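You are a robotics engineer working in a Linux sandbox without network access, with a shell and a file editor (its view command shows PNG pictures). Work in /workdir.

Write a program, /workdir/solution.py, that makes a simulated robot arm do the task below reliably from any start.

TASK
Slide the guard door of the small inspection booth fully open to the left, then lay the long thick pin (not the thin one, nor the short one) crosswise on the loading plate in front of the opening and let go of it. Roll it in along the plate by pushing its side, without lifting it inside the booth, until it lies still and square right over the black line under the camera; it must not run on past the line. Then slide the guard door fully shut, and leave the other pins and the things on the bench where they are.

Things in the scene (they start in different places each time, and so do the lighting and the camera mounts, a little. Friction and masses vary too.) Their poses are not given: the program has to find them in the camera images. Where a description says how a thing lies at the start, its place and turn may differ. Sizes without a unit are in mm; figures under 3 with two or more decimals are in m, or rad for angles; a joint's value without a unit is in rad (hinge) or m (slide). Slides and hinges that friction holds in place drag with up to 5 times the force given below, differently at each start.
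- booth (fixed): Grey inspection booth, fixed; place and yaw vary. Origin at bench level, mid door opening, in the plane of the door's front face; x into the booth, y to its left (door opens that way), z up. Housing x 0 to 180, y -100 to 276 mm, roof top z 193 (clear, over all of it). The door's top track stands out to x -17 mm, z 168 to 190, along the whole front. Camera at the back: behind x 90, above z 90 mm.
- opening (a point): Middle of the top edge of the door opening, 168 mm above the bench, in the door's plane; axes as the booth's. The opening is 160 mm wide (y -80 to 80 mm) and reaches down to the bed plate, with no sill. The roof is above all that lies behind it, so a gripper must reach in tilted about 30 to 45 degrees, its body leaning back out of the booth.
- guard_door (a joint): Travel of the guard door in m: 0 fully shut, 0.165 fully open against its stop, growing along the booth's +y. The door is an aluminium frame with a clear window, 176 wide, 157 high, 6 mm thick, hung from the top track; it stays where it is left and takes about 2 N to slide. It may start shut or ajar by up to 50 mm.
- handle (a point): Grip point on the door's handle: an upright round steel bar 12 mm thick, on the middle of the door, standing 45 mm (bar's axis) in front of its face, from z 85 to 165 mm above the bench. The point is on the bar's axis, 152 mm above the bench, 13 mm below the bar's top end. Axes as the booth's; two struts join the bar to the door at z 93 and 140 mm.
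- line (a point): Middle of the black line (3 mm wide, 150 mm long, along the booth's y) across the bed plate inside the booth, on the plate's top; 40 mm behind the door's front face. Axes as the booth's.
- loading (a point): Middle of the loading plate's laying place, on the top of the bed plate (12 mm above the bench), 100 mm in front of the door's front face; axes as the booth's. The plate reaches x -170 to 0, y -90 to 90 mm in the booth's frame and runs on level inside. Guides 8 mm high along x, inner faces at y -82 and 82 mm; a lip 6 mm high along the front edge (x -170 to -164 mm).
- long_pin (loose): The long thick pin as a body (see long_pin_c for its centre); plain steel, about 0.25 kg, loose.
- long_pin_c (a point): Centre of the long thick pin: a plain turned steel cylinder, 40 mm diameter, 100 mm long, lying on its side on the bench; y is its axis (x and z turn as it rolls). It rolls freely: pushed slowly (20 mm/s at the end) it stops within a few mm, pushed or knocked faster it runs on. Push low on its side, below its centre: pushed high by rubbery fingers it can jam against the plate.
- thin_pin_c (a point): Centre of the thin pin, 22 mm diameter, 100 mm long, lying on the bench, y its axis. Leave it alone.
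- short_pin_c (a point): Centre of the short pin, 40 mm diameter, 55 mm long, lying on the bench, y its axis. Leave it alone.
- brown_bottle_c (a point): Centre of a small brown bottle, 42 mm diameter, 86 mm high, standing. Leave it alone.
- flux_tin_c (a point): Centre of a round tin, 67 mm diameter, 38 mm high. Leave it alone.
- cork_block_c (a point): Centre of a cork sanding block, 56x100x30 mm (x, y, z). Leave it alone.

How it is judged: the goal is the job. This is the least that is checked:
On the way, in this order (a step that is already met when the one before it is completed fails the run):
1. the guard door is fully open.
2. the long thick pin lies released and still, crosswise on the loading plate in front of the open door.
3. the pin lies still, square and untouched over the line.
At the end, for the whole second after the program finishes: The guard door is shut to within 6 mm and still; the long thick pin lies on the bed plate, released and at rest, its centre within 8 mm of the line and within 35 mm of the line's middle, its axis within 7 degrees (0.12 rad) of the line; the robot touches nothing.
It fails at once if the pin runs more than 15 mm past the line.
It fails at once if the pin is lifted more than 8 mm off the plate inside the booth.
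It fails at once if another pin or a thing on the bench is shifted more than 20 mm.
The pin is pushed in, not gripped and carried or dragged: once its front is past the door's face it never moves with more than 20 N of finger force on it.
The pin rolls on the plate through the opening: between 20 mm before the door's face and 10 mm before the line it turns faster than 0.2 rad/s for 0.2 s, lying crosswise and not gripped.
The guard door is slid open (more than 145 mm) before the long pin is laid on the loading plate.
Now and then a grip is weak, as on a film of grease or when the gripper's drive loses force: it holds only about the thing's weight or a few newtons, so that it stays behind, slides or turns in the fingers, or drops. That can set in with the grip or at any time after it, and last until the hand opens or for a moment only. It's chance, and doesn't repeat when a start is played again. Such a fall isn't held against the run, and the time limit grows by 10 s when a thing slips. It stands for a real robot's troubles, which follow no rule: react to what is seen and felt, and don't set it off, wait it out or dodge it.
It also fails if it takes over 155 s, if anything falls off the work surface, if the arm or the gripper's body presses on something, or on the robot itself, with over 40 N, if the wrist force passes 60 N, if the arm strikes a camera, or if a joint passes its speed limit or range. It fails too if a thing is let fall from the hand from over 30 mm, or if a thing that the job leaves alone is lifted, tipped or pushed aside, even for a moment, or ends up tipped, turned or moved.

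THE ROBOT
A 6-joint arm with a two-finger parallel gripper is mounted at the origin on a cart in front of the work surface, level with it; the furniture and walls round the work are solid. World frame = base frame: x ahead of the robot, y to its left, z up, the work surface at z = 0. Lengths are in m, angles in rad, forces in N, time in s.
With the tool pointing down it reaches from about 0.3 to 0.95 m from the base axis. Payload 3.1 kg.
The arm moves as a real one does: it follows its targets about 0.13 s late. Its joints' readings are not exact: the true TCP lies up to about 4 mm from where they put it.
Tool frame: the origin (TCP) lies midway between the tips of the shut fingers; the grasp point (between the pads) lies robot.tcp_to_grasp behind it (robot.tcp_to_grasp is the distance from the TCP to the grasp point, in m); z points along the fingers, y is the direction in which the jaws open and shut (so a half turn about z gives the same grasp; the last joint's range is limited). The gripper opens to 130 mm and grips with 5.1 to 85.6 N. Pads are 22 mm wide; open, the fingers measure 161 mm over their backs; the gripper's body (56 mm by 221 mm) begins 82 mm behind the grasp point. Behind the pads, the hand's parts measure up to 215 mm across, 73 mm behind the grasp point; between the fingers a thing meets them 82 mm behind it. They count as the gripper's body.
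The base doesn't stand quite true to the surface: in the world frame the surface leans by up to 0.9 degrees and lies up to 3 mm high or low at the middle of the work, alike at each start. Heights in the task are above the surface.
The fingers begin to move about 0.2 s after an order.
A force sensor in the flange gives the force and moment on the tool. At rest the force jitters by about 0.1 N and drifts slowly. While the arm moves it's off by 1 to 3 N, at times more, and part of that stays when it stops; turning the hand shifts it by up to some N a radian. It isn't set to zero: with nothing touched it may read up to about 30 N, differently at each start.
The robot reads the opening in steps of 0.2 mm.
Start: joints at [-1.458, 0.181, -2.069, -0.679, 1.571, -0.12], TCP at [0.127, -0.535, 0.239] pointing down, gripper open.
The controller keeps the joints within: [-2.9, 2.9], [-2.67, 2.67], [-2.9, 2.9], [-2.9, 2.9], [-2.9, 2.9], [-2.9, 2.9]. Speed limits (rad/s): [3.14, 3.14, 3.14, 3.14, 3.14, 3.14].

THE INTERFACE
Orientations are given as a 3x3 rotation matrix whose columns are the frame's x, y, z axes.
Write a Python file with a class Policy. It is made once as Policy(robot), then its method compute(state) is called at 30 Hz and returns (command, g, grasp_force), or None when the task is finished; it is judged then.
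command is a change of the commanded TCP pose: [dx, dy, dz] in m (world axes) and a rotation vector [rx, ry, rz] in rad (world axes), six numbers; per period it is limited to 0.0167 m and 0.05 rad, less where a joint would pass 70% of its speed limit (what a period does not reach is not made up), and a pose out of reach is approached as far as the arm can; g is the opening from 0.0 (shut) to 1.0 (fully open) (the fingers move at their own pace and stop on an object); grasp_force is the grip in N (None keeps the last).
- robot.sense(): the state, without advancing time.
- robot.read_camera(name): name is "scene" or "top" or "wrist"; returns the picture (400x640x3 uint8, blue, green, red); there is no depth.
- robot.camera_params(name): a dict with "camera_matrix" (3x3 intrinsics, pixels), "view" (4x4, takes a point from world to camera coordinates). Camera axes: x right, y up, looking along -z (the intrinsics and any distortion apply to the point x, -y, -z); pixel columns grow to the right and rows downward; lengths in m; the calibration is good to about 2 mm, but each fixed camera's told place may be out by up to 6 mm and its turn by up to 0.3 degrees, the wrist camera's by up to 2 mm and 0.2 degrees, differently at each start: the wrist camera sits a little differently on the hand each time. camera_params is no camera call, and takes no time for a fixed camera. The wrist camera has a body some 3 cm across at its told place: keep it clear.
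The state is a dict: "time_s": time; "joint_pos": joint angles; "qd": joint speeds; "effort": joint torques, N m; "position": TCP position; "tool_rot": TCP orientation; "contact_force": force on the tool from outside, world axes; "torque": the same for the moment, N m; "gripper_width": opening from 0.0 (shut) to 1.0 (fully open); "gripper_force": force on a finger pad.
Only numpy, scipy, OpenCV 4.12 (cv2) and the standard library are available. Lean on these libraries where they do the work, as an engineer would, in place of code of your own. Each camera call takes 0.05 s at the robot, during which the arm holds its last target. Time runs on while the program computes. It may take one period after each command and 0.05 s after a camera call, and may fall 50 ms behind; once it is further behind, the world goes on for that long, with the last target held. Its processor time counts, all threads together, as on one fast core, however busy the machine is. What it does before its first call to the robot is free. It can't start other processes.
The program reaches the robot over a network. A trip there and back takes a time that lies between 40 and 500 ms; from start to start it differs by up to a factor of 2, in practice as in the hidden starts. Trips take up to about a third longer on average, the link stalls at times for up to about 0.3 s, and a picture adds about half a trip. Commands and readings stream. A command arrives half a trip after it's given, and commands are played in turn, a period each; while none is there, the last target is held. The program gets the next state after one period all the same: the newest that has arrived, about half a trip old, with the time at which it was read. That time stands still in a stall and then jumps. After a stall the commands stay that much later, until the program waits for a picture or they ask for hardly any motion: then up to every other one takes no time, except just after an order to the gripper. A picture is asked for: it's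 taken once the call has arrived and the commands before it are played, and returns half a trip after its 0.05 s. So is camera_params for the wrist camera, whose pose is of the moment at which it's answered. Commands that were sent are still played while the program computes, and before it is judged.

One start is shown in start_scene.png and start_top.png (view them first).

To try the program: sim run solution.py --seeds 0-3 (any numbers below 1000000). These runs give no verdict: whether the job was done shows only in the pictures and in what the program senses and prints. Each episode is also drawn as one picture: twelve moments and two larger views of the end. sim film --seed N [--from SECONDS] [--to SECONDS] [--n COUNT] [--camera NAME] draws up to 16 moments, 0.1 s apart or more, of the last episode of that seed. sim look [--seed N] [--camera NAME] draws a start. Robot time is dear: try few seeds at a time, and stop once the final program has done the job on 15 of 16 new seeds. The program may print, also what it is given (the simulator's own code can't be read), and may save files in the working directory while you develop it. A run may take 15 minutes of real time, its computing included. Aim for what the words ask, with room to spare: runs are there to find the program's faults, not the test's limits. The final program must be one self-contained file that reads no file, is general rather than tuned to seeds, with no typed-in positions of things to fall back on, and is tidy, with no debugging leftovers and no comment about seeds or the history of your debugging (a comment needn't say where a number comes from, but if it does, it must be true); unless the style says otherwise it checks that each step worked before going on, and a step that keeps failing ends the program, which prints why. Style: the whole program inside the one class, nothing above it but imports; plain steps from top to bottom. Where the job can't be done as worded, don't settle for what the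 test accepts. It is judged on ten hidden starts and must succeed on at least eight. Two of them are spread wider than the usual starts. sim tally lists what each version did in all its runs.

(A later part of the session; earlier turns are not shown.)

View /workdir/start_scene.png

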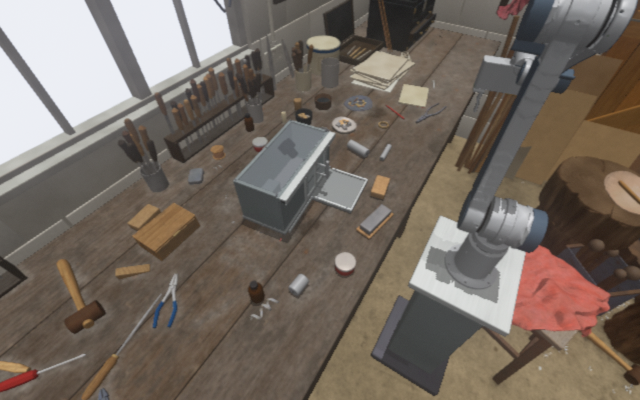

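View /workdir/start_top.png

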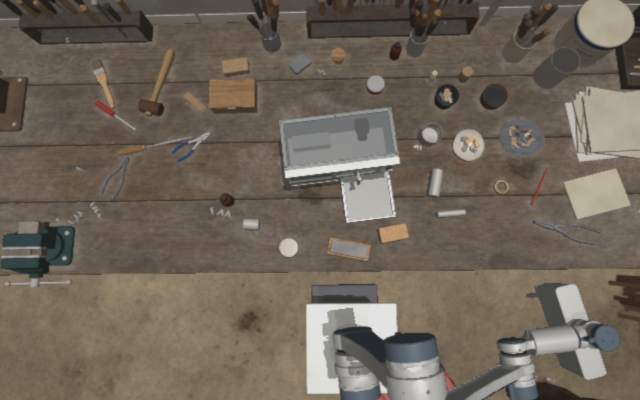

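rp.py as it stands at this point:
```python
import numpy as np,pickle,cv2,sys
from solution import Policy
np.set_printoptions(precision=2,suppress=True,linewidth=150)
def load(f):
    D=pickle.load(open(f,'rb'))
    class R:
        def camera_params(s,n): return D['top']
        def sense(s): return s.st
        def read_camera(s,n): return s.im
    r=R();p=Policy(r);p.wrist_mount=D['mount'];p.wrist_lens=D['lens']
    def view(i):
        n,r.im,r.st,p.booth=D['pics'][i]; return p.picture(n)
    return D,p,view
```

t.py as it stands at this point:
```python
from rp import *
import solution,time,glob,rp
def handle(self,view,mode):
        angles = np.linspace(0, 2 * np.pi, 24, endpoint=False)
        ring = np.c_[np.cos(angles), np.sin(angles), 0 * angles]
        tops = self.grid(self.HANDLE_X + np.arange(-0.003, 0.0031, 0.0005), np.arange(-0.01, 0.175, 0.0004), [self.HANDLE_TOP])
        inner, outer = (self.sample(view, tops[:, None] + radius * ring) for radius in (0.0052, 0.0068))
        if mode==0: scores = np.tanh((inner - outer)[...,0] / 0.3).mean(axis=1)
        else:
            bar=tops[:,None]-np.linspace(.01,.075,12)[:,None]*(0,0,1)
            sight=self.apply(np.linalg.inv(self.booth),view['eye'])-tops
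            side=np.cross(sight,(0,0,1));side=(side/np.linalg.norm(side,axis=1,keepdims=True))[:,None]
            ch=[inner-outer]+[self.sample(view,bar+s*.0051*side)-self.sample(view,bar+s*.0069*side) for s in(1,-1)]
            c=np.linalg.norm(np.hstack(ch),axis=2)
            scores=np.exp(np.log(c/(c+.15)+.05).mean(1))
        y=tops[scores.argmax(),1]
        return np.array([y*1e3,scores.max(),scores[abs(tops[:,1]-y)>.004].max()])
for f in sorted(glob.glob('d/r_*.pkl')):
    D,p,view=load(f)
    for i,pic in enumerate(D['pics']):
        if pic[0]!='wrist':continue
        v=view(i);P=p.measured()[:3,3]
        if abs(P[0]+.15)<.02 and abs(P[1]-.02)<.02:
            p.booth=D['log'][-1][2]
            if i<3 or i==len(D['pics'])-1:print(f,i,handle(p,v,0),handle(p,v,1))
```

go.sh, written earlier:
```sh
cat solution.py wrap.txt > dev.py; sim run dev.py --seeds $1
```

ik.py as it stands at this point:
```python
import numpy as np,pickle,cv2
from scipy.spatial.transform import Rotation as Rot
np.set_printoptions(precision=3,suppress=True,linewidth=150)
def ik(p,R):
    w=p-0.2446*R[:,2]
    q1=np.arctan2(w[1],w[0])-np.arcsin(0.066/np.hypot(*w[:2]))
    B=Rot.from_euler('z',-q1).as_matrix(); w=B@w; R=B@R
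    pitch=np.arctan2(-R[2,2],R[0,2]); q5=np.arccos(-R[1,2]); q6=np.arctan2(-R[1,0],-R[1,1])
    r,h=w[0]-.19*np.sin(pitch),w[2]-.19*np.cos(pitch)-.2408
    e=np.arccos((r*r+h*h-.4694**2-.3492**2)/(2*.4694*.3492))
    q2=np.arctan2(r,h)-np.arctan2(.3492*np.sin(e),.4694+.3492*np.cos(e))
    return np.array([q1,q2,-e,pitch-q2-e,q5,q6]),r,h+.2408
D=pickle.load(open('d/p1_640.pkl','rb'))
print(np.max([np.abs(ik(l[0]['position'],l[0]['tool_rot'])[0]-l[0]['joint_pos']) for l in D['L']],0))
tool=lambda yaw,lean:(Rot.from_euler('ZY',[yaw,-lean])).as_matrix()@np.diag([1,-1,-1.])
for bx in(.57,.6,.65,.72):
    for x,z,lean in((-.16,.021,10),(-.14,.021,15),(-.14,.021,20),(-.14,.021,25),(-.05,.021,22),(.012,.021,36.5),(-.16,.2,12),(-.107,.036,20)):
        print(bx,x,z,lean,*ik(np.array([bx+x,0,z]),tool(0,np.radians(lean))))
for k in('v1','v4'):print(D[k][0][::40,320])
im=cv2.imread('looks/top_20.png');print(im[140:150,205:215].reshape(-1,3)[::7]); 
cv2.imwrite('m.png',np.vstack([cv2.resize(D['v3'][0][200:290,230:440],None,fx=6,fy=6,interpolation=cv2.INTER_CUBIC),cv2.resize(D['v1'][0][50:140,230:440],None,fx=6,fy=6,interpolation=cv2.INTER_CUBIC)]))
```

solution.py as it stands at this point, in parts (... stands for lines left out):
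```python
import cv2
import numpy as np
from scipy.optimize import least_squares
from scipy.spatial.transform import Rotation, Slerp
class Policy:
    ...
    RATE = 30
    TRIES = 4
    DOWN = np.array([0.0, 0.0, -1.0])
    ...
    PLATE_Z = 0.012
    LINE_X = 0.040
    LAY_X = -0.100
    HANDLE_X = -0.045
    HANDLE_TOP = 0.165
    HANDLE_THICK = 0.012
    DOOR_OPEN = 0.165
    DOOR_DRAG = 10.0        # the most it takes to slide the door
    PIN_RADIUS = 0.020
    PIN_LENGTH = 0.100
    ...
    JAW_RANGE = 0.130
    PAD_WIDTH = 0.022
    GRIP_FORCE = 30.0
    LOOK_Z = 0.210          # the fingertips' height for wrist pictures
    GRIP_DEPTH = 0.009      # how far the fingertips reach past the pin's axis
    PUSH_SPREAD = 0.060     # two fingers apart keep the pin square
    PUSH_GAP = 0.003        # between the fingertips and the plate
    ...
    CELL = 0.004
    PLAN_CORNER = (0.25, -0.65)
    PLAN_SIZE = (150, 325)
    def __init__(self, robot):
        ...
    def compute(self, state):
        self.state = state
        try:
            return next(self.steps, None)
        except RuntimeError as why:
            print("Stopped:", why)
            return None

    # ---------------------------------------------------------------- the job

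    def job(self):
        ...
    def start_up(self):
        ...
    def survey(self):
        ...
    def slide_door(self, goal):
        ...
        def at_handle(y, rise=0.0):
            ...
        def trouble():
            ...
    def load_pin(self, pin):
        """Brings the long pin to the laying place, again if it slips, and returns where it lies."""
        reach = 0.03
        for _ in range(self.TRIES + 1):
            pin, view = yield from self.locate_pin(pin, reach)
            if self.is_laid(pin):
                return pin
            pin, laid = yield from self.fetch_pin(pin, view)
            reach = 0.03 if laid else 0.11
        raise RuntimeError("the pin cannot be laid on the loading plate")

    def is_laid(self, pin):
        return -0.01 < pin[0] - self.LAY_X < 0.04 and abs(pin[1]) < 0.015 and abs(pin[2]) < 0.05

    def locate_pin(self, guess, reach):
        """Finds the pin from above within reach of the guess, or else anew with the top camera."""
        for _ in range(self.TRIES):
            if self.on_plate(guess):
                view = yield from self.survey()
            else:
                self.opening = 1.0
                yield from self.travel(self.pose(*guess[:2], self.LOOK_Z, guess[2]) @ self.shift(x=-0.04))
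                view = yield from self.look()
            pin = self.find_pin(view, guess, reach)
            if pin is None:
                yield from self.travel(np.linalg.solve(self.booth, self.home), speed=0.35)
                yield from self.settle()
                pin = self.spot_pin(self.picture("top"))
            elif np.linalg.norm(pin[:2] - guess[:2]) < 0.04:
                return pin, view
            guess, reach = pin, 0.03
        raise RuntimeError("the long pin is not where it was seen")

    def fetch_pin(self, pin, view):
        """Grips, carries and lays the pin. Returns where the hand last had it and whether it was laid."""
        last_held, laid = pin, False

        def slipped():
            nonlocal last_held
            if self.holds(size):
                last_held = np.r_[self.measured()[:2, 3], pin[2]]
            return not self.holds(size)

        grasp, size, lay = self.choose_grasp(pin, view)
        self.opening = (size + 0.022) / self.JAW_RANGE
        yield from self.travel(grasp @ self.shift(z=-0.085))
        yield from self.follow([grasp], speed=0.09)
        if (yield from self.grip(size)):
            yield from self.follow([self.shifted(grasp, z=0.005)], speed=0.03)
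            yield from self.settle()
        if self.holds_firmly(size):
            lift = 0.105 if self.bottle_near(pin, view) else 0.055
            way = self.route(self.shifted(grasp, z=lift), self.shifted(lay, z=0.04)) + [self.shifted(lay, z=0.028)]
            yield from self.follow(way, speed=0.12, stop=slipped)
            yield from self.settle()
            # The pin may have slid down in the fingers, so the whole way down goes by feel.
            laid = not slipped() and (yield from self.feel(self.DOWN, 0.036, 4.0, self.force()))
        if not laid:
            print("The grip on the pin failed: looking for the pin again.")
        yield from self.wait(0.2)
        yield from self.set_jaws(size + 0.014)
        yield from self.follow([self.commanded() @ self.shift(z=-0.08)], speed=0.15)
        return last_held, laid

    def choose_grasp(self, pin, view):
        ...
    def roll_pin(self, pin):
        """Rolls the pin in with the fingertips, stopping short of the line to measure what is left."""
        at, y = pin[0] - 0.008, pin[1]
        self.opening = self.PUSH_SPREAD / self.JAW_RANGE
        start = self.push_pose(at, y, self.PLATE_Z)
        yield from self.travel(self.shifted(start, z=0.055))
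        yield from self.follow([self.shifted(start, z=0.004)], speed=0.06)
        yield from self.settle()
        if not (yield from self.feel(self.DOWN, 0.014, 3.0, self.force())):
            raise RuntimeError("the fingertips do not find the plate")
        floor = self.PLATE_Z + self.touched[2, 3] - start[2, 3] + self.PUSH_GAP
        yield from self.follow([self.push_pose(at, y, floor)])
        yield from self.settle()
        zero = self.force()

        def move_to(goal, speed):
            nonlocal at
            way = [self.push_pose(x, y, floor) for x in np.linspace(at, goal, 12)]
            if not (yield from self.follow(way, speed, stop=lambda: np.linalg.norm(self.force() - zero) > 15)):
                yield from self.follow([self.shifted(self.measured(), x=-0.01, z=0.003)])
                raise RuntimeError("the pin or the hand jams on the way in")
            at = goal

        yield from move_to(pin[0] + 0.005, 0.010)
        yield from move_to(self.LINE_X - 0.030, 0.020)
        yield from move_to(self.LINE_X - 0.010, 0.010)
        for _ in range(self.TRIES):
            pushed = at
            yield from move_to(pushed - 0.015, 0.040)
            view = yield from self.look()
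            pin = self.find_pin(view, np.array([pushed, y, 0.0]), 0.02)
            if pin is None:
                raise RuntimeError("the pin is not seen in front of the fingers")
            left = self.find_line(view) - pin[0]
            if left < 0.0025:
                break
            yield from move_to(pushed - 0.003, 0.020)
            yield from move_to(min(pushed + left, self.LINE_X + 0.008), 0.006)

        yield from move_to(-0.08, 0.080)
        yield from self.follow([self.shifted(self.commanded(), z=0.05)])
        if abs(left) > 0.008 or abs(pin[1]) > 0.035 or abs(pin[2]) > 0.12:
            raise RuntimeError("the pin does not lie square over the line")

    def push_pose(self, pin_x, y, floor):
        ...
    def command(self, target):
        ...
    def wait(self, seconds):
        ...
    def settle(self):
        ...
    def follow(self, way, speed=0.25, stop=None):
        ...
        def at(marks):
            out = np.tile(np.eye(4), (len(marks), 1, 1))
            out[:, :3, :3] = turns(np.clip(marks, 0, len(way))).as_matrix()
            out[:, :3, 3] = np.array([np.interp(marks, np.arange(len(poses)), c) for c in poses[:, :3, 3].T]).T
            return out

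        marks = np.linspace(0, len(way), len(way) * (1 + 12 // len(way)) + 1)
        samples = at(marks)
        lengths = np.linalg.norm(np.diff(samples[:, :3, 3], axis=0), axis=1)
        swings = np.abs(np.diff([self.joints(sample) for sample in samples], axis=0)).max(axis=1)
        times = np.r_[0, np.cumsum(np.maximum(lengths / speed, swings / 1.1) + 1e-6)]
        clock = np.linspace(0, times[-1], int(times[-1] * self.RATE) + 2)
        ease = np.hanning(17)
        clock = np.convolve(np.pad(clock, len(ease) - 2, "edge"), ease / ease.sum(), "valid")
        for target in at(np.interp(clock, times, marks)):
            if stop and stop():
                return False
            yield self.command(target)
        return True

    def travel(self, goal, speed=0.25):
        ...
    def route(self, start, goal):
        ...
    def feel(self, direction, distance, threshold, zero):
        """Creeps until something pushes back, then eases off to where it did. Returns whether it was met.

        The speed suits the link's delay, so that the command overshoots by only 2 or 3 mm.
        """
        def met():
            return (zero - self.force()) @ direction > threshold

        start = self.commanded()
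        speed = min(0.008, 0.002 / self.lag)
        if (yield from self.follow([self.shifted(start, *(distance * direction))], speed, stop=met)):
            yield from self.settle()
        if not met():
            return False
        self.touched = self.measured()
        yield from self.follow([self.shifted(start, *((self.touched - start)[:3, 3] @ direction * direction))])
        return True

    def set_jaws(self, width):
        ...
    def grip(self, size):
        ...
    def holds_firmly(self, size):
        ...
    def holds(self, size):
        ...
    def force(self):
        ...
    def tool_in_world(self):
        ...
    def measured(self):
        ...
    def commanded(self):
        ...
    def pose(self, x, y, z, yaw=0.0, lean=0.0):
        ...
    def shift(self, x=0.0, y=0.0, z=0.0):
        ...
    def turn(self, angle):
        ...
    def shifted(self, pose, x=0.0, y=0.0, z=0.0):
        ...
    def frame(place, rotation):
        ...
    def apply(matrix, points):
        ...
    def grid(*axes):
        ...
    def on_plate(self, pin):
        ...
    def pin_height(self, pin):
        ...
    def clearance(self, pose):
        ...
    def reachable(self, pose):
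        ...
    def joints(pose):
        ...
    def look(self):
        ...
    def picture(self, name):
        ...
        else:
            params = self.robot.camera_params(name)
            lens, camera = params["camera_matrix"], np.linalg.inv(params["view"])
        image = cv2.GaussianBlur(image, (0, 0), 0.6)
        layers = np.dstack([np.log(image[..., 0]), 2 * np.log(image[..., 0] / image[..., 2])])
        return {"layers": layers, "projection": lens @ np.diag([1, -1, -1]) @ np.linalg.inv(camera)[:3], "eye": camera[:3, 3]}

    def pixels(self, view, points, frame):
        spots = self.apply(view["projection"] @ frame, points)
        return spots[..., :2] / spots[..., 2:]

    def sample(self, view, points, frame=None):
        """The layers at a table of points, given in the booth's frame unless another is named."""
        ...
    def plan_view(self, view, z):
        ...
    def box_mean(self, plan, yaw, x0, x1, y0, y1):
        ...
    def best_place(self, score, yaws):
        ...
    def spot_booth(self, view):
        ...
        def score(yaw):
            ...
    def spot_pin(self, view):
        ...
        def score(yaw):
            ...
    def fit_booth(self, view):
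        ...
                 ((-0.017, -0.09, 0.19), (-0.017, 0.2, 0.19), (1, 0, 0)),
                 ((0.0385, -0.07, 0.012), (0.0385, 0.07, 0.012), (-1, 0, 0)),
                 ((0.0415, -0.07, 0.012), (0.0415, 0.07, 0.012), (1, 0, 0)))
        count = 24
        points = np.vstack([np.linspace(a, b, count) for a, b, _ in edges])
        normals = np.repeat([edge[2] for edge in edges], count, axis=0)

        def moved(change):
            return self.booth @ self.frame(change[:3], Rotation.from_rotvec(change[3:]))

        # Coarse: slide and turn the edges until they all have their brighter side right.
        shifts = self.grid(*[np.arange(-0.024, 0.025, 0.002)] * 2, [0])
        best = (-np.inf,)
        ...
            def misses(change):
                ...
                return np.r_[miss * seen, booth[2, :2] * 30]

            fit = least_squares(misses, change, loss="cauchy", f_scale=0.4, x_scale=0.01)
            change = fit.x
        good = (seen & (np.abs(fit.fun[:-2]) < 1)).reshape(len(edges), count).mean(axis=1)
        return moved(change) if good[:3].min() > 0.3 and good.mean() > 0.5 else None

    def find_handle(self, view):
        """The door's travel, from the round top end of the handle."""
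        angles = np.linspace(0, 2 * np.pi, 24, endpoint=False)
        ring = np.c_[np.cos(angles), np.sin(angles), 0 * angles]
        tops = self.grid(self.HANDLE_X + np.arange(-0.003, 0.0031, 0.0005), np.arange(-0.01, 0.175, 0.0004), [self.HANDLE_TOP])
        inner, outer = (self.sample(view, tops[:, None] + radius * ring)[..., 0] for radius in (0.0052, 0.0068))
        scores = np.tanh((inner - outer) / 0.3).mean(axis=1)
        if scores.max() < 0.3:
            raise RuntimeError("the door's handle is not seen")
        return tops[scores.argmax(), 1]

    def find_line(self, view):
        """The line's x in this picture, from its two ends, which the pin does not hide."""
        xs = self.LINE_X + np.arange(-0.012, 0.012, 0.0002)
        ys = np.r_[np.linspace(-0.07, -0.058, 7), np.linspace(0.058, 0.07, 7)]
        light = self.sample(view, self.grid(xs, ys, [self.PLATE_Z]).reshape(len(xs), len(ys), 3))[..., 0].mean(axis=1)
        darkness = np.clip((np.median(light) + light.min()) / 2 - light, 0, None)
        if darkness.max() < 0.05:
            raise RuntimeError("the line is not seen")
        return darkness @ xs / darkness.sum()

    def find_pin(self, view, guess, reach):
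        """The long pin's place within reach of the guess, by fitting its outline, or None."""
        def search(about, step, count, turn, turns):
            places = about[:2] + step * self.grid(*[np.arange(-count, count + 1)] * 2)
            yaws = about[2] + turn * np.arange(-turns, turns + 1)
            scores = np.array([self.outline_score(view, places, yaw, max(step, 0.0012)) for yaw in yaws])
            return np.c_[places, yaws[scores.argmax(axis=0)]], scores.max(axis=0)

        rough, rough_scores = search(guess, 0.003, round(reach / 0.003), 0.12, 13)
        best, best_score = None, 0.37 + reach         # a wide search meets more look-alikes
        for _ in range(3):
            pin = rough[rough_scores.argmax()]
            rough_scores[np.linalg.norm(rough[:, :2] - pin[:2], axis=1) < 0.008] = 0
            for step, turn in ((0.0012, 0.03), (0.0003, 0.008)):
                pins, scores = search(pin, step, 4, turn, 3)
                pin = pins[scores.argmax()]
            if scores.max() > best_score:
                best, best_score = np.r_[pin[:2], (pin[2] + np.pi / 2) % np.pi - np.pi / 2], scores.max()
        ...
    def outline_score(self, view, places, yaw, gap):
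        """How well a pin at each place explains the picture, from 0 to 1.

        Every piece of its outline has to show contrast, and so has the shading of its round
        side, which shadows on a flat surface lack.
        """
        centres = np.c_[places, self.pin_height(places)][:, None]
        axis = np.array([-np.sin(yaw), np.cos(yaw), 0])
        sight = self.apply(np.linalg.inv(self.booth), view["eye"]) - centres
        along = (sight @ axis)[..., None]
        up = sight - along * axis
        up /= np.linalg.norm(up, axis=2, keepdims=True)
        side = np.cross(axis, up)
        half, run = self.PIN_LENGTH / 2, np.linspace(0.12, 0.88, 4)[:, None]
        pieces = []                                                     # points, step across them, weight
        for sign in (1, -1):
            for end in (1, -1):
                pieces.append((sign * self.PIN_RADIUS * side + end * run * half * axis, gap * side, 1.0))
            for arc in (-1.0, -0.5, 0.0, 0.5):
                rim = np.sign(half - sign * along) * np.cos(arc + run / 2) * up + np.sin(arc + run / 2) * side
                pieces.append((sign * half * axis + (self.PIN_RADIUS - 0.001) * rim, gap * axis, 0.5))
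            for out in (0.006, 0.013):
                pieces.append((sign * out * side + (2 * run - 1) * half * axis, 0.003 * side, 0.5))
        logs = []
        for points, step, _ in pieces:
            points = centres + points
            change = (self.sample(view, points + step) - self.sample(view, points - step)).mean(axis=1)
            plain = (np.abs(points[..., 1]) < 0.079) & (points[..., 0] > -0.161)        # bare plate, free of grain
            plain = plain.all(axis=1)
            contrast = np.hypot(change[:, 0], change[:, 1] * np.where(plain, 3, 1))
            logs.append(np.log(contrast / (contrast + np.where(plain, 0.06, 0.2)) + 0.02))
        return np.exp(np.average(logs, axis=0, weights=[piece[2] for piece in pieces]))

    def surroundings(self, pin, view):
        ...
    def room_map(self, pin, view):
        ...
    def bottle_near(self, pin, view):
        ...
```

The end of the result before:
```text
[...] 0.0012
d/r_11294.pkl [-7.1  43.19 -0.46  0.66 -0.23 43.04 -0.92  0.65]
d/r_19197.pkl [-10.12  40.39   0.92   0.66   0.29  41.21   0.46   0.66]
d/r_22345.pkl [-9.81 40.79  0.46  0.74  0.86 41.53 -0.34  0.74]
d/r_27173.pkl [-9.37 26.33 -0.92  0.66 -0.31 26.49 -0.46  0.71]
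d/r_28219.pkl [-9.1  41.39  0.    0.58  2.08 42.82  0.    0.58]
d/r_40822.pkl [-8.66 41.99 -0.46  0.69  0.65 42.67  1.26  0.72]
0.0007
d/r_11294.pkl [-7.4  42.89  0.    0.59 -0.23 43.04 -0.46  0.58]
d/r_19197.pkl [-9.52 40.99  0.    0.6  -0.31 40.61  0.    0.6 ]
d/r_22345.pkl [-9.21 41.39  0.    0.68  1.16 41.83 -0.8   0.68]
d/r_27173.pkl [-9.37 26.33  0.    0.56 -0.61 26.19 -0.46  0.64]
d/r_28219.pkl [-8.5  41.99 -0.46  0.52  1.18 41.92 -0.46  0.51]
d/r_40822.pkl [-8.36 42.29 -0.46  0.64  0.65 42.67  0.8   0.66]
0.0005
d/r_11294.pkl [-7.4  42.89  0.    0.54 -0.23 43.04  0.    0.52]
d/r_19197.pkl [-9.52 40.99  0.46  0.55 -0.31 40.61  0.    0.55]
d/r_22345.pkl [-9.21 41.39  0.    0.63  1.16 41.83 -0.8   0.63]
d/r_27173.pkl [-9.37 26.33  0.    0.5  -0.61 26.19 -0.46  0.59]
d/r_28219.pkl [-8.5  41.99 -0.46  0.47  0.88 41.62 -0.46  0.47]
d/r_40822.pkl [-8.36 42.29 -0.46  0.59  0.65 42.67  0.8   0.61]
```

```bash
cd /workdir; python3 - <<'E'
s=open('solution.py').read()
def between(a,b,new):
    global s
    i=s.index(a); j=s.index(b,i); s=s[:i]+new+s[j:]
def rep(a,b):
    global s
    assert a in s,a; s=s.replace(a,b)
between("    def find_handle(","    def find_line",'''    def find_handle(self, view):
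        """The door's travel, from the bright round top of the handle and the outline of its bar."""
        tops = self.grid(self.HANDLE_X + np.arange(-0.003, 0.0031, 0.0005), np.arange(-0.01, 0.175, 0.0004), [self.HANDLE_TOP])
        tops = tops[:, None]
        angles = np.linspace(0, 2 * np.pi, 24, endpoint=False)
        ring = np.c_[np.cos(angles), np.sin(angles), 0 * angles]
        bar = tops + np.linspace(0.01, 0.075, 12)[:, None] * self.DOWN
        side = np.cross(self.eye(view) - tops, self.DOWN)
        side /= np.linalg.norm(side, axis=2, keepdims=True)
        changes = [self.sample(view, axis + 0.0052 * out) - self.sample(view, axis + 0.0068 * out)
                   for axis, out in ((tops, ring), (bar, side), (bar, -side))]
        contrasts = np.linalg.norm(np.hstack(changes), axis=2)
        outline = np.exp(np.log(contrasts / (contrasts + 0.15) + 0.05).mean(axis=1))
        scores = outline + np.tanh(changes[0][..., 0] / 0.3).mean(axis=1)
        if scores.max() < 0.6:
            raise RuntimeError("the door's handle is not seen")
        return tops[scores.argmax(), 0, 1]

''')
rep('''sight = self.apply(np.linalg.inv(self.booth), view["eye"]) - centres''',"sight = self.eye(view) - centres")
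rep('''    def pixels(self''','''    def eye(self, view):
        return self.apply(np.linalg.inv(self.booth), view["eye"])

    def pixels(self''')
rep("max(step, 0.0012)","max(step, 0.0008)")
rep("""            if scores.max() > best_score:
                best, best_score = np.r_[pin[:2], (pin[2] + np.pi / 2) % np.pi - np.pi / 2], scores.max()""",
"""            score = self.outline_score(view, pin[None, :2], pin[2], 0.0012)[0]
            if score > best_score:
                best, best_score = np.r_[pin[:2], (pin[2] + np.pi / 2) % np.pi - np.pi / 2], score""")
open('solution.py','w').write(s)
E
cat > t.py <<'E'
from rp import *
import glob
for f in sorted(glob.glob('d/r_*.pkl')):
    D,p,view=load(f);o=[]
    for i,pic in enumerate(D['pics']):
        if pic[0]!='wrist':continue
        v=view(i);P=p.measured()[:3,3]
        if abs(P[0]+.15)<.02 and abs(P[1]-.02)<.02:
            p.booth=D['log'][-1][2];o.append(p.find_handle(v)*1e3)
    print(f,np.array(o))
D1=pickle.load(open('d/p1_640.pkl','rb'));st=D1['v3'][1];T=np.eye(4);T[:3,:3]=st['tool_rot'];T[:3,3]=st['position'];C=T@D['mount']
ray=lambda u,v:C[:3,:3]@(np.diag([1,-1,-1])@np.linalg.solve(D1['wp'][0]['camera_matrix'],[u,v,1]))
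r=ray(563,48);b=C[:3,3]-r*C[2,3]/r[2];r=ray(579,21);t=np.linalg.norm((b-C[:3,3])[:2])/np.linalg.norm(r[:2]);print(b*1e3,(C[:3,3]+t*r)*1e3)
E
python3 t.py; mkdir -p old; mv d/r_* old; sh go.sh 100-103
```

```text
d/r_11294.pkl [ 46.8 165.6 165.6 165.6   0.8]
d/r_19197.pkl [ 31.2 165.2 166.  165.6  -0. ]
d/r_22345.pkl [ 20.8 164.8 166.  165.6 165.2  -0. ]
d/r_27173.pkl [  6.8 164.8 165.6 165.2]
d/r_28219.pkl [ 25.6 164.4 165.2 165.2  -0. ]
d/r_40822.pkl [ 29.2 164.4 165.2 165.2  -0. ]
[ 723.2  -293.46    0.  ] [ 728.41 -289.27   33.61]
seed 100: ran (110.2 s, 5.54 s of it while the program computed)
  peaks (forces smoothed over 0.04 s; joint_speed as a share of its limit): {'wrist_N': 29.43, 'joint_speed': 0.34}
  printed:
    6.8 booth (array([683.3,   0.4,  -1.6]), array([  5.4,   4.2, -83.4]))
    6.8 door 48.8
    10.7 grip True 11.2 mm 30.0 N
    15.3 feel True [-45.  166.2 143.8] peak 14.1
    20.2 booth (array([683.3,   0.4,  -1.6]), array([  5.4,   4.2, -83.4]))
    20.2 door 165.2
    23.6 pin (array([  13.6, -311.6,   51.7]), '0.66')
    23.6 grasp 0.1 clear 0.127 lean 0 bottle False
    27.4 grip False 99.8 mm 4.5 N
    The grip on the pin failed: looking for the pin again.
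    32.0 pin (array([  15.4, -312.5,   51.7]), '0.66')
    32.0 grasp 0.1 clear 0.127 lean 0 bottle False
    37.0 grip False 99.6 mm 15.1 N
    The grip on the pin failed: looking for the pin again.
    41.6 pin (array([  16.9, -313.7,   51.7]), '0.66')
    41.6 grasp 0.1 clear 0.128 lean 0 bottle False
    46.6 grip True 99.6 mm 30.0 N
    59.6 feel True [-99.8  -0.5  22.9] peak 22.6
    64.1 booth (array([683.3,   0.4,  -1.6]), array([  5.4,   4.2, -83.4]))
    64.1 door 165.6
    64.1 pin (array([-98.1,  -0.6,  -0.3]), '0.76')
    70.4 feel True [-134.3   -0.6   14.7] peak 22.4
    83.6 pin (array([27.6, -1.2,  0. ]), '0.70')
    83.6 line 36.8
    89.7 pin (array([36.8, -0.9,  0. ]), '0.70')
    89.7 line 36.7
    94.8 booth (array([683.3,   0.4,  -1.6]), array([  5.4,   4.2, -83.4]))
    94.8 door 166.0
    98.8 grip True 11.2 mm 30.0 N
    103.8 feel True [-44.6   0.3 144.3] peak 11.8
    108.5 booth (array([683.3,   0.4,  -1.6]), array([  5.4,   4.2, -83.4]))
    108.5 door -0.0
    Done: the pin lies over the line and the door is shut.
    108.5 d/r_47592.pkl lag 0.41
seed 101: ran (94.64 s, 2.63 s of it while the program computed)
  peaks (forces smoothed over 0.04 s; joint_speed as a share of its limit): {'wrist_N': 28.94, 'joint_speed': 0.34}
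  printed:
    6.5 booth (array([644.1, -92.1,  -1.5]), array([4.8, 4.8, 6.9]))
    6.5 door 15.2
    10.4 grip True 11.2 mm 30.0 N
    16.4 feel True [-44.3 166.9 144.1] peak 15.3
    21.4 booth (array([644.1, -92.1,  -1.5]), array([4.8, 4.8, 6.9]))
    21.4 door 164.8
    24.7 pin (array([-177.4,  389.8,   77.5]), '0.60')
    24.7 grasp 0.1 clear 0.085 lean 0 bottle True
    28.4 grip True 99.6 mm 30.0 N
    43.1 feel True [-99.7   0.   22.9] peak 23.5
    47.8 booth (array([644.1, -92.1,  -1.5]), array([4.8, 4.8, 6.9]))
    47.8 door 165.6
    47.8 pin (array([-99.8,  -1. ,   0.2]), '0.75')
    54.5 feel True [-136.    -1.1   13.8] peak 22.0
    67.9 pin (array([27.6, -0.1,  0. ]), '0.69')
    67.9 line 37.0
    74.0 pin (array([37. ,  0.2,  0. ]), '0.69')
    74.0 line 36.9
    79.2 booth (array([644.1, -92.1,  -1.5]), array([4.8, 4.8, 6.9]))
    79.2 door 165.6
    83.3 grip True 11.2 mm 30.0 N
    88.2 feel True [-45.7   0.8 143.9] peak 13.4
    93.0 booth (array([644.1, -92.1,  -1.5]), array([4.8, 4.8, 6.9]))
    93.0 door -0.0
    Done: the pin lies over the line and the door is shut.
    93.0 d/r_47760.pkl lag 0.45
seed 102: ran (94.69 s, 2.61 s of it while the program computed)
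  peaks (forces smoothed over 0.04 s; joint_speed as a share of its limit): {'wrist_N': 23.03, 'joint_speed': 0.35}
  printed:
    6.8 booth (array([615.4, -44.4,  -1.9]), array([  4.5,   3.8, -41.2]))
    6.8 door 34.4
    10.8 grip True 11.2 mm 30.0 N
    15.2 feel True [-44.7 165.7 144.1] peak 13.0
    20.4 booth (array([615.1, -45.6,  -2.8]), array([  4.2,   4.7, -42. ]))
    20.4 door 165.6
    24.4 pin (array([-125. , -369.6,   77.7]), '0.63')
    24.4 grasp 0.1 clear 0.209 lean 0 bottle False
    28.2 grip True 99.6 mm 30.0 N
    42.4 feel True [-99.7  -0.1  23.4] peak 6.0
    47.2 booth (array([615.1, -45.6,  -2.8]), array([  4.2,   4.7, -42. ]))
    47.2 door 166.8
    47.2 pin (array([-104. ,   -1.7,    0.7]), '0.61')
    53.7 feel True [-140.2   -1.8   15.6] peak 16.5
    67.5 pin (array([30.6,  0.1,  0. ]), '0.62')
    67.5 line 37.6
    73.3 pin (array([37.9,  0.1, -0.5]), '0.62')
    73.3 line 37.6
    78.8 booth (array([615.1, -45.6,  -2.8]), array([  4.2,   4.7, -42. ]))
    78.8 door 166.4
    83.0 grip True 11.2 mm 30.0 N
    88.0 feel True [-45.    0.8 143.8] peak 12.2
    93.0 booth (array([615.1, -45.6,  -2.8]), array([  4.2,   4.7, -42. ]))
    93.0 door 0.8
    Done: the pin lies over the line and the door is shut.
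    93.0 d/r_28362.pkl lag 0.46
seed 103: ran (97.27 s, 2.65 s of it while the program computed)
  peaks (forces smoothed over 0.04 s; joint_speed as a share of its limit): {'wrist_N': 31.0, 'joint_speed': 0.35}
  printed:
    6.6 booth (array([ 613. , -103.2,   -2. ]), array([ 5. ,  4.7, 48.3]))
    6.6 door 43.6
    10.6 grip True 11.2 mm 30.0 N
    16.6 feel True [-44.6 167.9 144. ] peak 17.4
    22.0 booth (array([ 613. , -103.2,   -2. ]), array([ 5. ,  4.7, 48.3]))
    22.0 door 165.2
    25.8 pin (array([-125.4,  489.3,   37.6]), '0.54')
    25.8 grasp 0.1 clear 0.125 lean 0 bottle False
    29.6 grip True 99.6 mm 30.0 N
    45.1 feel True [-99.8  -0.1  22.8] peak 22.8
    49.8 booth (array([ 613. , -103.2,   -2. ]), array([ 5. ,  4.7, 48.3]))
    49.8 door 165.2
    49.8 pin (array([-100.6,   -1.8,    0.2]), '0.78')
    56.6 feel True [-136.7   -1.9   14.3] peak 21.2
    70.2 pin (array([27.9, -0.6,  0.9]), '0.74')
    70.2 line 37.4
    76.4 pin (array([37.7, -0.3,  0.5]), '0.72')
    76.4 line 37.3
    81.7 booth (array([ 613. , -103.2,   -2. ]), array([ 5. ,  4.7, 48.3]))
    81.7 door 165.2
    85.9 grip True 11.2 mm 30.0 N
    90.7 feel True [-45.3   1.8 143.9] peak 16.4
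    95.6 booth (array([ 613. , -103.2,   -2. ]), array([ 5. ,  4.7, 48.3]))
    95.6 door -0.0
    Done: the pin lies over the line and the door is shut.
    95.6 d/r_21499.pkl lag 0.46
seed 100 drawn, picture: /workdir/pics/film_14_100.png
seed 101 drawn, picture: /workdir/pics/film_14_101.png
seed 102 drawn, picture: /workdir/pics/film_14_102.png
seed 103 drawn, picture: /workdir/pics/film_14_103.png
4 run
```

```bash
cd /workdir; python3 - <<'E'
s=open('solution.py').read()
def between(a,b,new):
    global s
    i=s.index(a); j=s.index(b,i); s=s[:i]+new+s[j:]
def rep(a,b):
    global s
    assert a in s,a; s=s.replace(a,b)
rep("TRIES = 4","TRIES = 6")
between("        reach = 0.03\n        for _ in range(self.TRIES + 1)","        raise RuntimeError(\"the pin cannot be laid",'''        pin, view = yield from self.locate_pin(pin, 0.03)
        for _ in range(self.TRIES):
            pin, laid = yield from self.fetch_pin(pin, view)
            pin, view = yield from self.locate_pin(pin, 0.03 if laid else 0.11)
            if -0.01 < pin[0] - self.LAY_X < 0.03 and abs(pin[1]) < 0.015 and abs(pin[2]) < 0.05:
                return pin
''')
between("    def is_laid(","    def locate_pin","")
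between("        def slipped():","        grasp, size, lay =",'''        def lost():
            nonlocal last_held
            if self.state["gripper_width"] * self.JAW_RANGE < 0.7 * size:
                return True
            last_held = np.r_[self.measured()[:2, 3], pin[2]]
            return False

''')
rep("stop=slipped","stop=lost")
rep("laid = not slipped() and (yield from self.feel(self.DOWN, 0.036, 4.0, self.force()))","laid = not lost() and (yield from self.feel(self.DOWN, 0.036, 4.0, self.force())) is not None")
rep("""        if not (yield from self.feel(self.DOWN, 0.014, 3.0, self.force())):
""","""        touch = yield from self.feel(self.DOWN, 0.014, 3.0, self.force())
        if touch is None:
""")
rep("self.touched[2, 3] - start","touch[2, 3] - start")
rep("then eases off to where it did. Returns whether it was met.","then eases off to where it did. Returns that pose, or None.")
rep("""            return False
        self.touched = self.measured()
        yield from self.follow([self.shifted(start, *((self.touched - start)[:3, 3] @ direction * direction))])
        return True""","""            return None
        touch = self.measured()
        yield from self.follow([self.shifted(start, *((touch - start)[:3, 3] @ direction * direction))])
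        return touch""")
between("        def moved(change):","    def find_handle",'''        def moved(booth, change):
            return booth @ self.frame(change[:3], Rotation.from_rotvec(change[3:]))

        # Coarse: slide and turn the edges until they all have their brighter side right.
        shifts = self.grid(*[np.arange(-0.024, 0.025, 0.002)] * 2, [0])
        best = (-np.inf,)
        for yaw in np.radians(np.arange(-3, 3.1, 0.75)):
            booth = moved(self.booth, (0, 0, 0, 0, 0, yaw))
            bright, dark = (self.sample(view, points + shifts[:, None] + gap * normals, booth) for gap in (0.002, -0.002))
            scores = np.tanh((bright - dark).sum(axis=2) / 0.3)[:, :4 * count].sum(axis=1)
            best = max(best, (scores.max(), *shifts[scores.argmax()], 0, 0, yaw))
        booth = moved(self.booth, best[1:])

        # Fine: find each edge point along its normal and fit all six freedoms to them.
        for span in (0.006, 0.003, 0.002):
            offsets = np.linspace(-span, span, 41)
            lines = points[:, None] + offsets[:, None] * normals[:, None]
            light = np.exp(self.sample(view, lines, booth)[..., 0])
            slopes = np.clip(np.gradient(light, offsets, axis=1), 0, None)
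            weights = np.clip(slopes - 0.6 * slopes.max(axis=1, keepdims=True), 0, None) + 1e-9
            found = points + (weights @ offsets / weights.sum(axis=1))[:, None] * normals
            seen = slopes.max(axis=1) > 4000
            spots = self.pixels(view, found, booth)
            runs = self.pixels(view, found + 0.001 * np.cross(normals, self.DOWN), booth) - spots
            across = runs[:, ::-1] * (1, -1) / np.linalg.norm(runs, axis=1, keepdims=True)

            def misses(change):
                trial = moved(booth, change)
                miss = ((self.pixels(view, points, trial) - spots) * across).sum(axis=1)
                return np.r_[miss * seen, trial[2, :2] * 30]        # the booth is also nearly level

            fit = least_squares(misses, np.zeros(6), loss="cauchy", f_scale=0.4, x_scale=0.01)
            booth = moved(booth, fit.x)
        good = (seen & (np.abs(fit.fun[:-2]) < 1)).reshape(len(edges), count).mean(axis=1)
        return booth if good[:3].min() > 0.3 and good.mean() > 0.5 else None

''')
open('solution.py','w').write(s)
w=open('wrap.txt').read()
w=w.replace("s.say('feel',ok,s.touched[:3,3]*1e3 if ok else s.measured()[:3,3]*1e3,","s.say('feel',None if ok is None else ok[:3,3]*1e3,")
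open('wrap.txt','w').write(w)
E
cat > t.py <<'E'
from rp import *
import glob,solution,rp
from scipy.spatial.transform import Rotation
exec(open('solution.py').read().replace("        return booth if good","        self.good=good\n        return booth if good"),solution.__dict__); rp.Policy=solution.Policy
for f in sorted(glob.glob('d/r_*.pkl')+glob.glob('old/r_*.pkl')):
    D,p,view=load(f);print(f,'push pad force',max([l[0]['gripper_force'] for l in D['log'] if abs(l[0]['gripper_width']*130-60)<1 and (np.linalg.inv(l[2])@np.r_[l[0]['position'],1])[0]>-.11]))
    for i,pic in enumerate(D['pics']):
        if pic[0]!='wrist':continue
        v=view(i);P=p.measured()[:3,3]
        if abs(P[0]+.15)<.02 and abs(P[1]-.02)<.02:
            b=p.booth=p.fit_booth(v);print('  ',b[:3,3]*1e3,np.degrees(Rotation.from_matrix(b[:3,:3]).as_rotvec()),'%.1f'%(p.find_handle(v)*1e3),p.good)
E
python3 t.py
```

```text
d/r_21499.pkl push pad force 0.3667819406837225
   [ 612.96 -103.2    -1.96] [0.5  0.47 4.83] 43.6 [1.   1.   1.   1.   0.71 0.71]
   [ 613.08 -103.17   -2.65] [0.52 0.5  4.86] 165.6 [1. 1. 1. 1. 1. 1.]
   [ 613.   -103.23   -1.7 ] [0.39 0.42 4.85] 165.2 [1. 1. 1. 1. 1. 1.]
   [ 612.85 -103.42   -1.9 ] [0.53 0.5  4.81] 165.2 [1.   1.   1.   1.   0.29 0.29]
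   [ 612.82 -103.16   -2.64] [0.51 0.54 4.87] -0.0 [1.   1.   1.   1.   0.25 0.25]
d/r_28362.pkl push pad force 0.5375533411279321
   [615.38 -44.4   -1.89] [ 0.45  0.38 -4.12] 34.4 [1.   1.   1.   1.   0.75 0.75]
   [615.05 -45.65  -2.84] [ 0.42  0.47 -4.2 ] 165.6 [1. 1. 1. 1. 1. 1.]
   [615.16 -44.91  -2.02] [ 0.34  0.42 -4.18] 165.2 [1. 1. 1. 1. 1. 1.]
   [615.07 -44.95  -2.35] [ 0.31  0.53 -4.17] 165.2 [1.   1.   1.   1.   0.29 0.29]
   [615.16 -44.98  -2.54] [ 0.25  0.47 -4.2 ] -0.0 [1.   1.   1.   1.   0.29 0.29]
d/r_47592.pkl push pad force 0.1917413854971528
   [683.31   0.43  -1.55] [ 0.54  0.42 -8.34] 48.8 [1.   1.   1.   1.   0.71 0.75]
   [683.14   0.12  -2.21] [ 0.49  0.49 -8.41] 166.0 [1. 1. 1. 1. 1. 1.]
   [683.13   0.41  -2.21] [ 0.35  0.56 -8.43] 165.6 [1. 1. 1. 1. 1. 1.]
   [683.25   0.77  -1.66] [ 0.69  0.46 -8.31] 165.6 [1.   1.   1.   1.   0.25 0.29]
   [683.24   0.59  -2.28] [ 0.61  0.46 -8.35] -0.0 [1.   1.   1.   1.   0.25 0.25]
d/r_47760.pkl push pad force 0.36455780966207385
   [644.07 -92.11  -1.55] [0.48 0.48 0.69] 15.2 [1.   1.   1.   1.   0.88 0.88]
   [643.98 -92.85  -2.19] [0.63 0.5  0.68] 166.0 [1. 1. 1. 1. 1. 1.]
   [644.1  -92.09  -1.19] [0.53 0.44 0.71] 165.6 [1. 1. 1. 1. 1. 1.]
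   [643.99 -92.19  -1.33] [0.55 0.48 0.69] 165.6 [1.   1.   1.   1.   0.29 0.29]
   [644.01 -91.97  -2.3 ] [0.47 0.56 0.73] -0.0 [1.   1.   1.   1.   0.29 0.29]
old/r_11294.pkl push pad force 0.295541372615844
   [632.32 -93.74  -2.15] [ 0.52  0.35 -3.64] 46.8 [1.   1.   1.   1.   0.75 0.75]
   [632.09 -94.01  -2.67] [ 0.47  0.41 -3.68] 166.0 [1. 1. 1. 1. 1. 1.]
   [632.05 -93.96  -2.01] [ 0.45  0.41 -3.67] 165.6 [1. 1. 1. 1. 1. 1.]
   [632.13 -93.97  -2.  ] [ 0.46  0.39 -3.69] 165.6 [1.   1.   1.   1.   0.25 0.25]
   [632.15 -93.9   -3.  ] [ 0.53  0.45 -3.66] 0.8 [1.   1.   1.   1.   0.29 0.25]
old/r_19197.pkl push pad force 0.16442456748336554
   [651.45 -85.18  -1.59] [ 0.49  0.55 -3.41] 31.2 [1.   1.   1.   1.   0.79 0.79]
   [651.2  -85.88  -2.16] [ 0.38  0.64 -3.5 ] 166.0 [1. 1. 1. 1. 1. 1.]
   [651.74 -84.94  -1.31] [ 0.58  0.47 -3.25] 165.6 [1. 1. 1. 1. 1. 1.]
   [651.31 -85.21  -1.23] [ 0.52  0.53 -3.39] 165.6 [1.   1.   1.   1.   0.25 0.25]
   [651.4  -85.05  -2.05] [ 0.53  0.59 -3.36] -0.0 [1.   1.   1.   1.   0.25 0.25]
old/r_22345.pkl push pad force 0.1802692422643304
   [648.8  -12.92  -0.22] [ 0.61  0.44 -0.5 ] 20.8 [1.   1.   1.   1.   0.88 0.88]
   [648.7  -13.65  -0.85] [ 0.78  0.55 -0.52] 165.6 [1. 1. 1. 1. 1. 1.]
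   [648.86 -12.53  -0.07] [ 0.71  0.43 -0.41] 165.6 [1.   0.71 1.   1.   1.   1.  ]
   [648.77 -13.05   0.15] [ 0.69  0.39 -0.51] 165.2 [1. 1. 1. 1. 1. 1.]
   [648.36 -13.16  -1.73] [ 0.58  0.78 -0.56] 166.0 [1.   1.   1.   1.   0.29 0.79]
   [648.7  -12.94  -1.06] [ 0.53  0.55 -0.49] -0.4 [1.   1.   1.   1.   0.25 0.33]
old/r_27173.pkl push pad force 0.2141771314200014
   [647.97  24.    -1.77] [ 0.34  0.52 -8.6 ] 7.6 [1.   1.   1.   1.   0.92 0.88]
   [647.97  23.22  -2.19] [ 0.31  0.54 -8.64] 165.6 [1. 1. 1. 1. 1. 1.]
   [648.02  24.06  -1.52] [ 0.32  0.43 -8.61] 165.2 [1. 1. 1. 1. 1. 1.]
   [647.79  24.01  -2.22] [ 0.17  0.64 -8.65] 165.2 [0.88 1.   0.79 1.   0.25 0.29]
old/r_28219.pkl push pad force 0.4996642182231881
   [650.91  24.49  -1.4 ] [0.46 0.43 4.05] 25.6 [1.   1.   1.   1.   0.83 0.83]
   [650.81  23.39  -2.24] [0.3  0.55 3.9 ] 165.6 [1. 1. 1. 1. 1. 1.]
   [650.89  24.41  -1.18] [0.46 0.39 4.06] 165.2 [1. 1. 1. 1. 1. 1.]
   [650.89  24.26  -1.38] [0.25 0.46 3.98] 165.2 [1.   1.   1.   1.   0.29 0.29]
   [650.8   24.41  -2.33] [0.43 0.58 4.04] -0.0 [1.   1.   1.   1.   0.29 0.29]
old/r_40822.pkl push pad force 0.36877210484817624
   [621.06  38.17  -0.23] [ 0.67  0.48 -3.92] 29.2 [1.   1.   1.   1.   0.79 0.79]
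   [621.14  37.27   0.3 ] [ 0.8   0.41 -3.91] 165.2 [1. 1. 1. 1. 1. 1.]
   [621.15  38.12   0.2 ] [ 0.52  0.42 -3.98] 165.2 [1. 1. 1. 1. 1. 1.]
   [620.94  38.21  -0.06] [ 0.7   0.46 -3.96] 165.2 [1.   1.   1.   1.   0.29 0.33]
   [621.06  38.12  -0.49] [ 0.64  0.43 -3.97] -0.0 [1.   1.   1.   1.   0.29 0.29]
```

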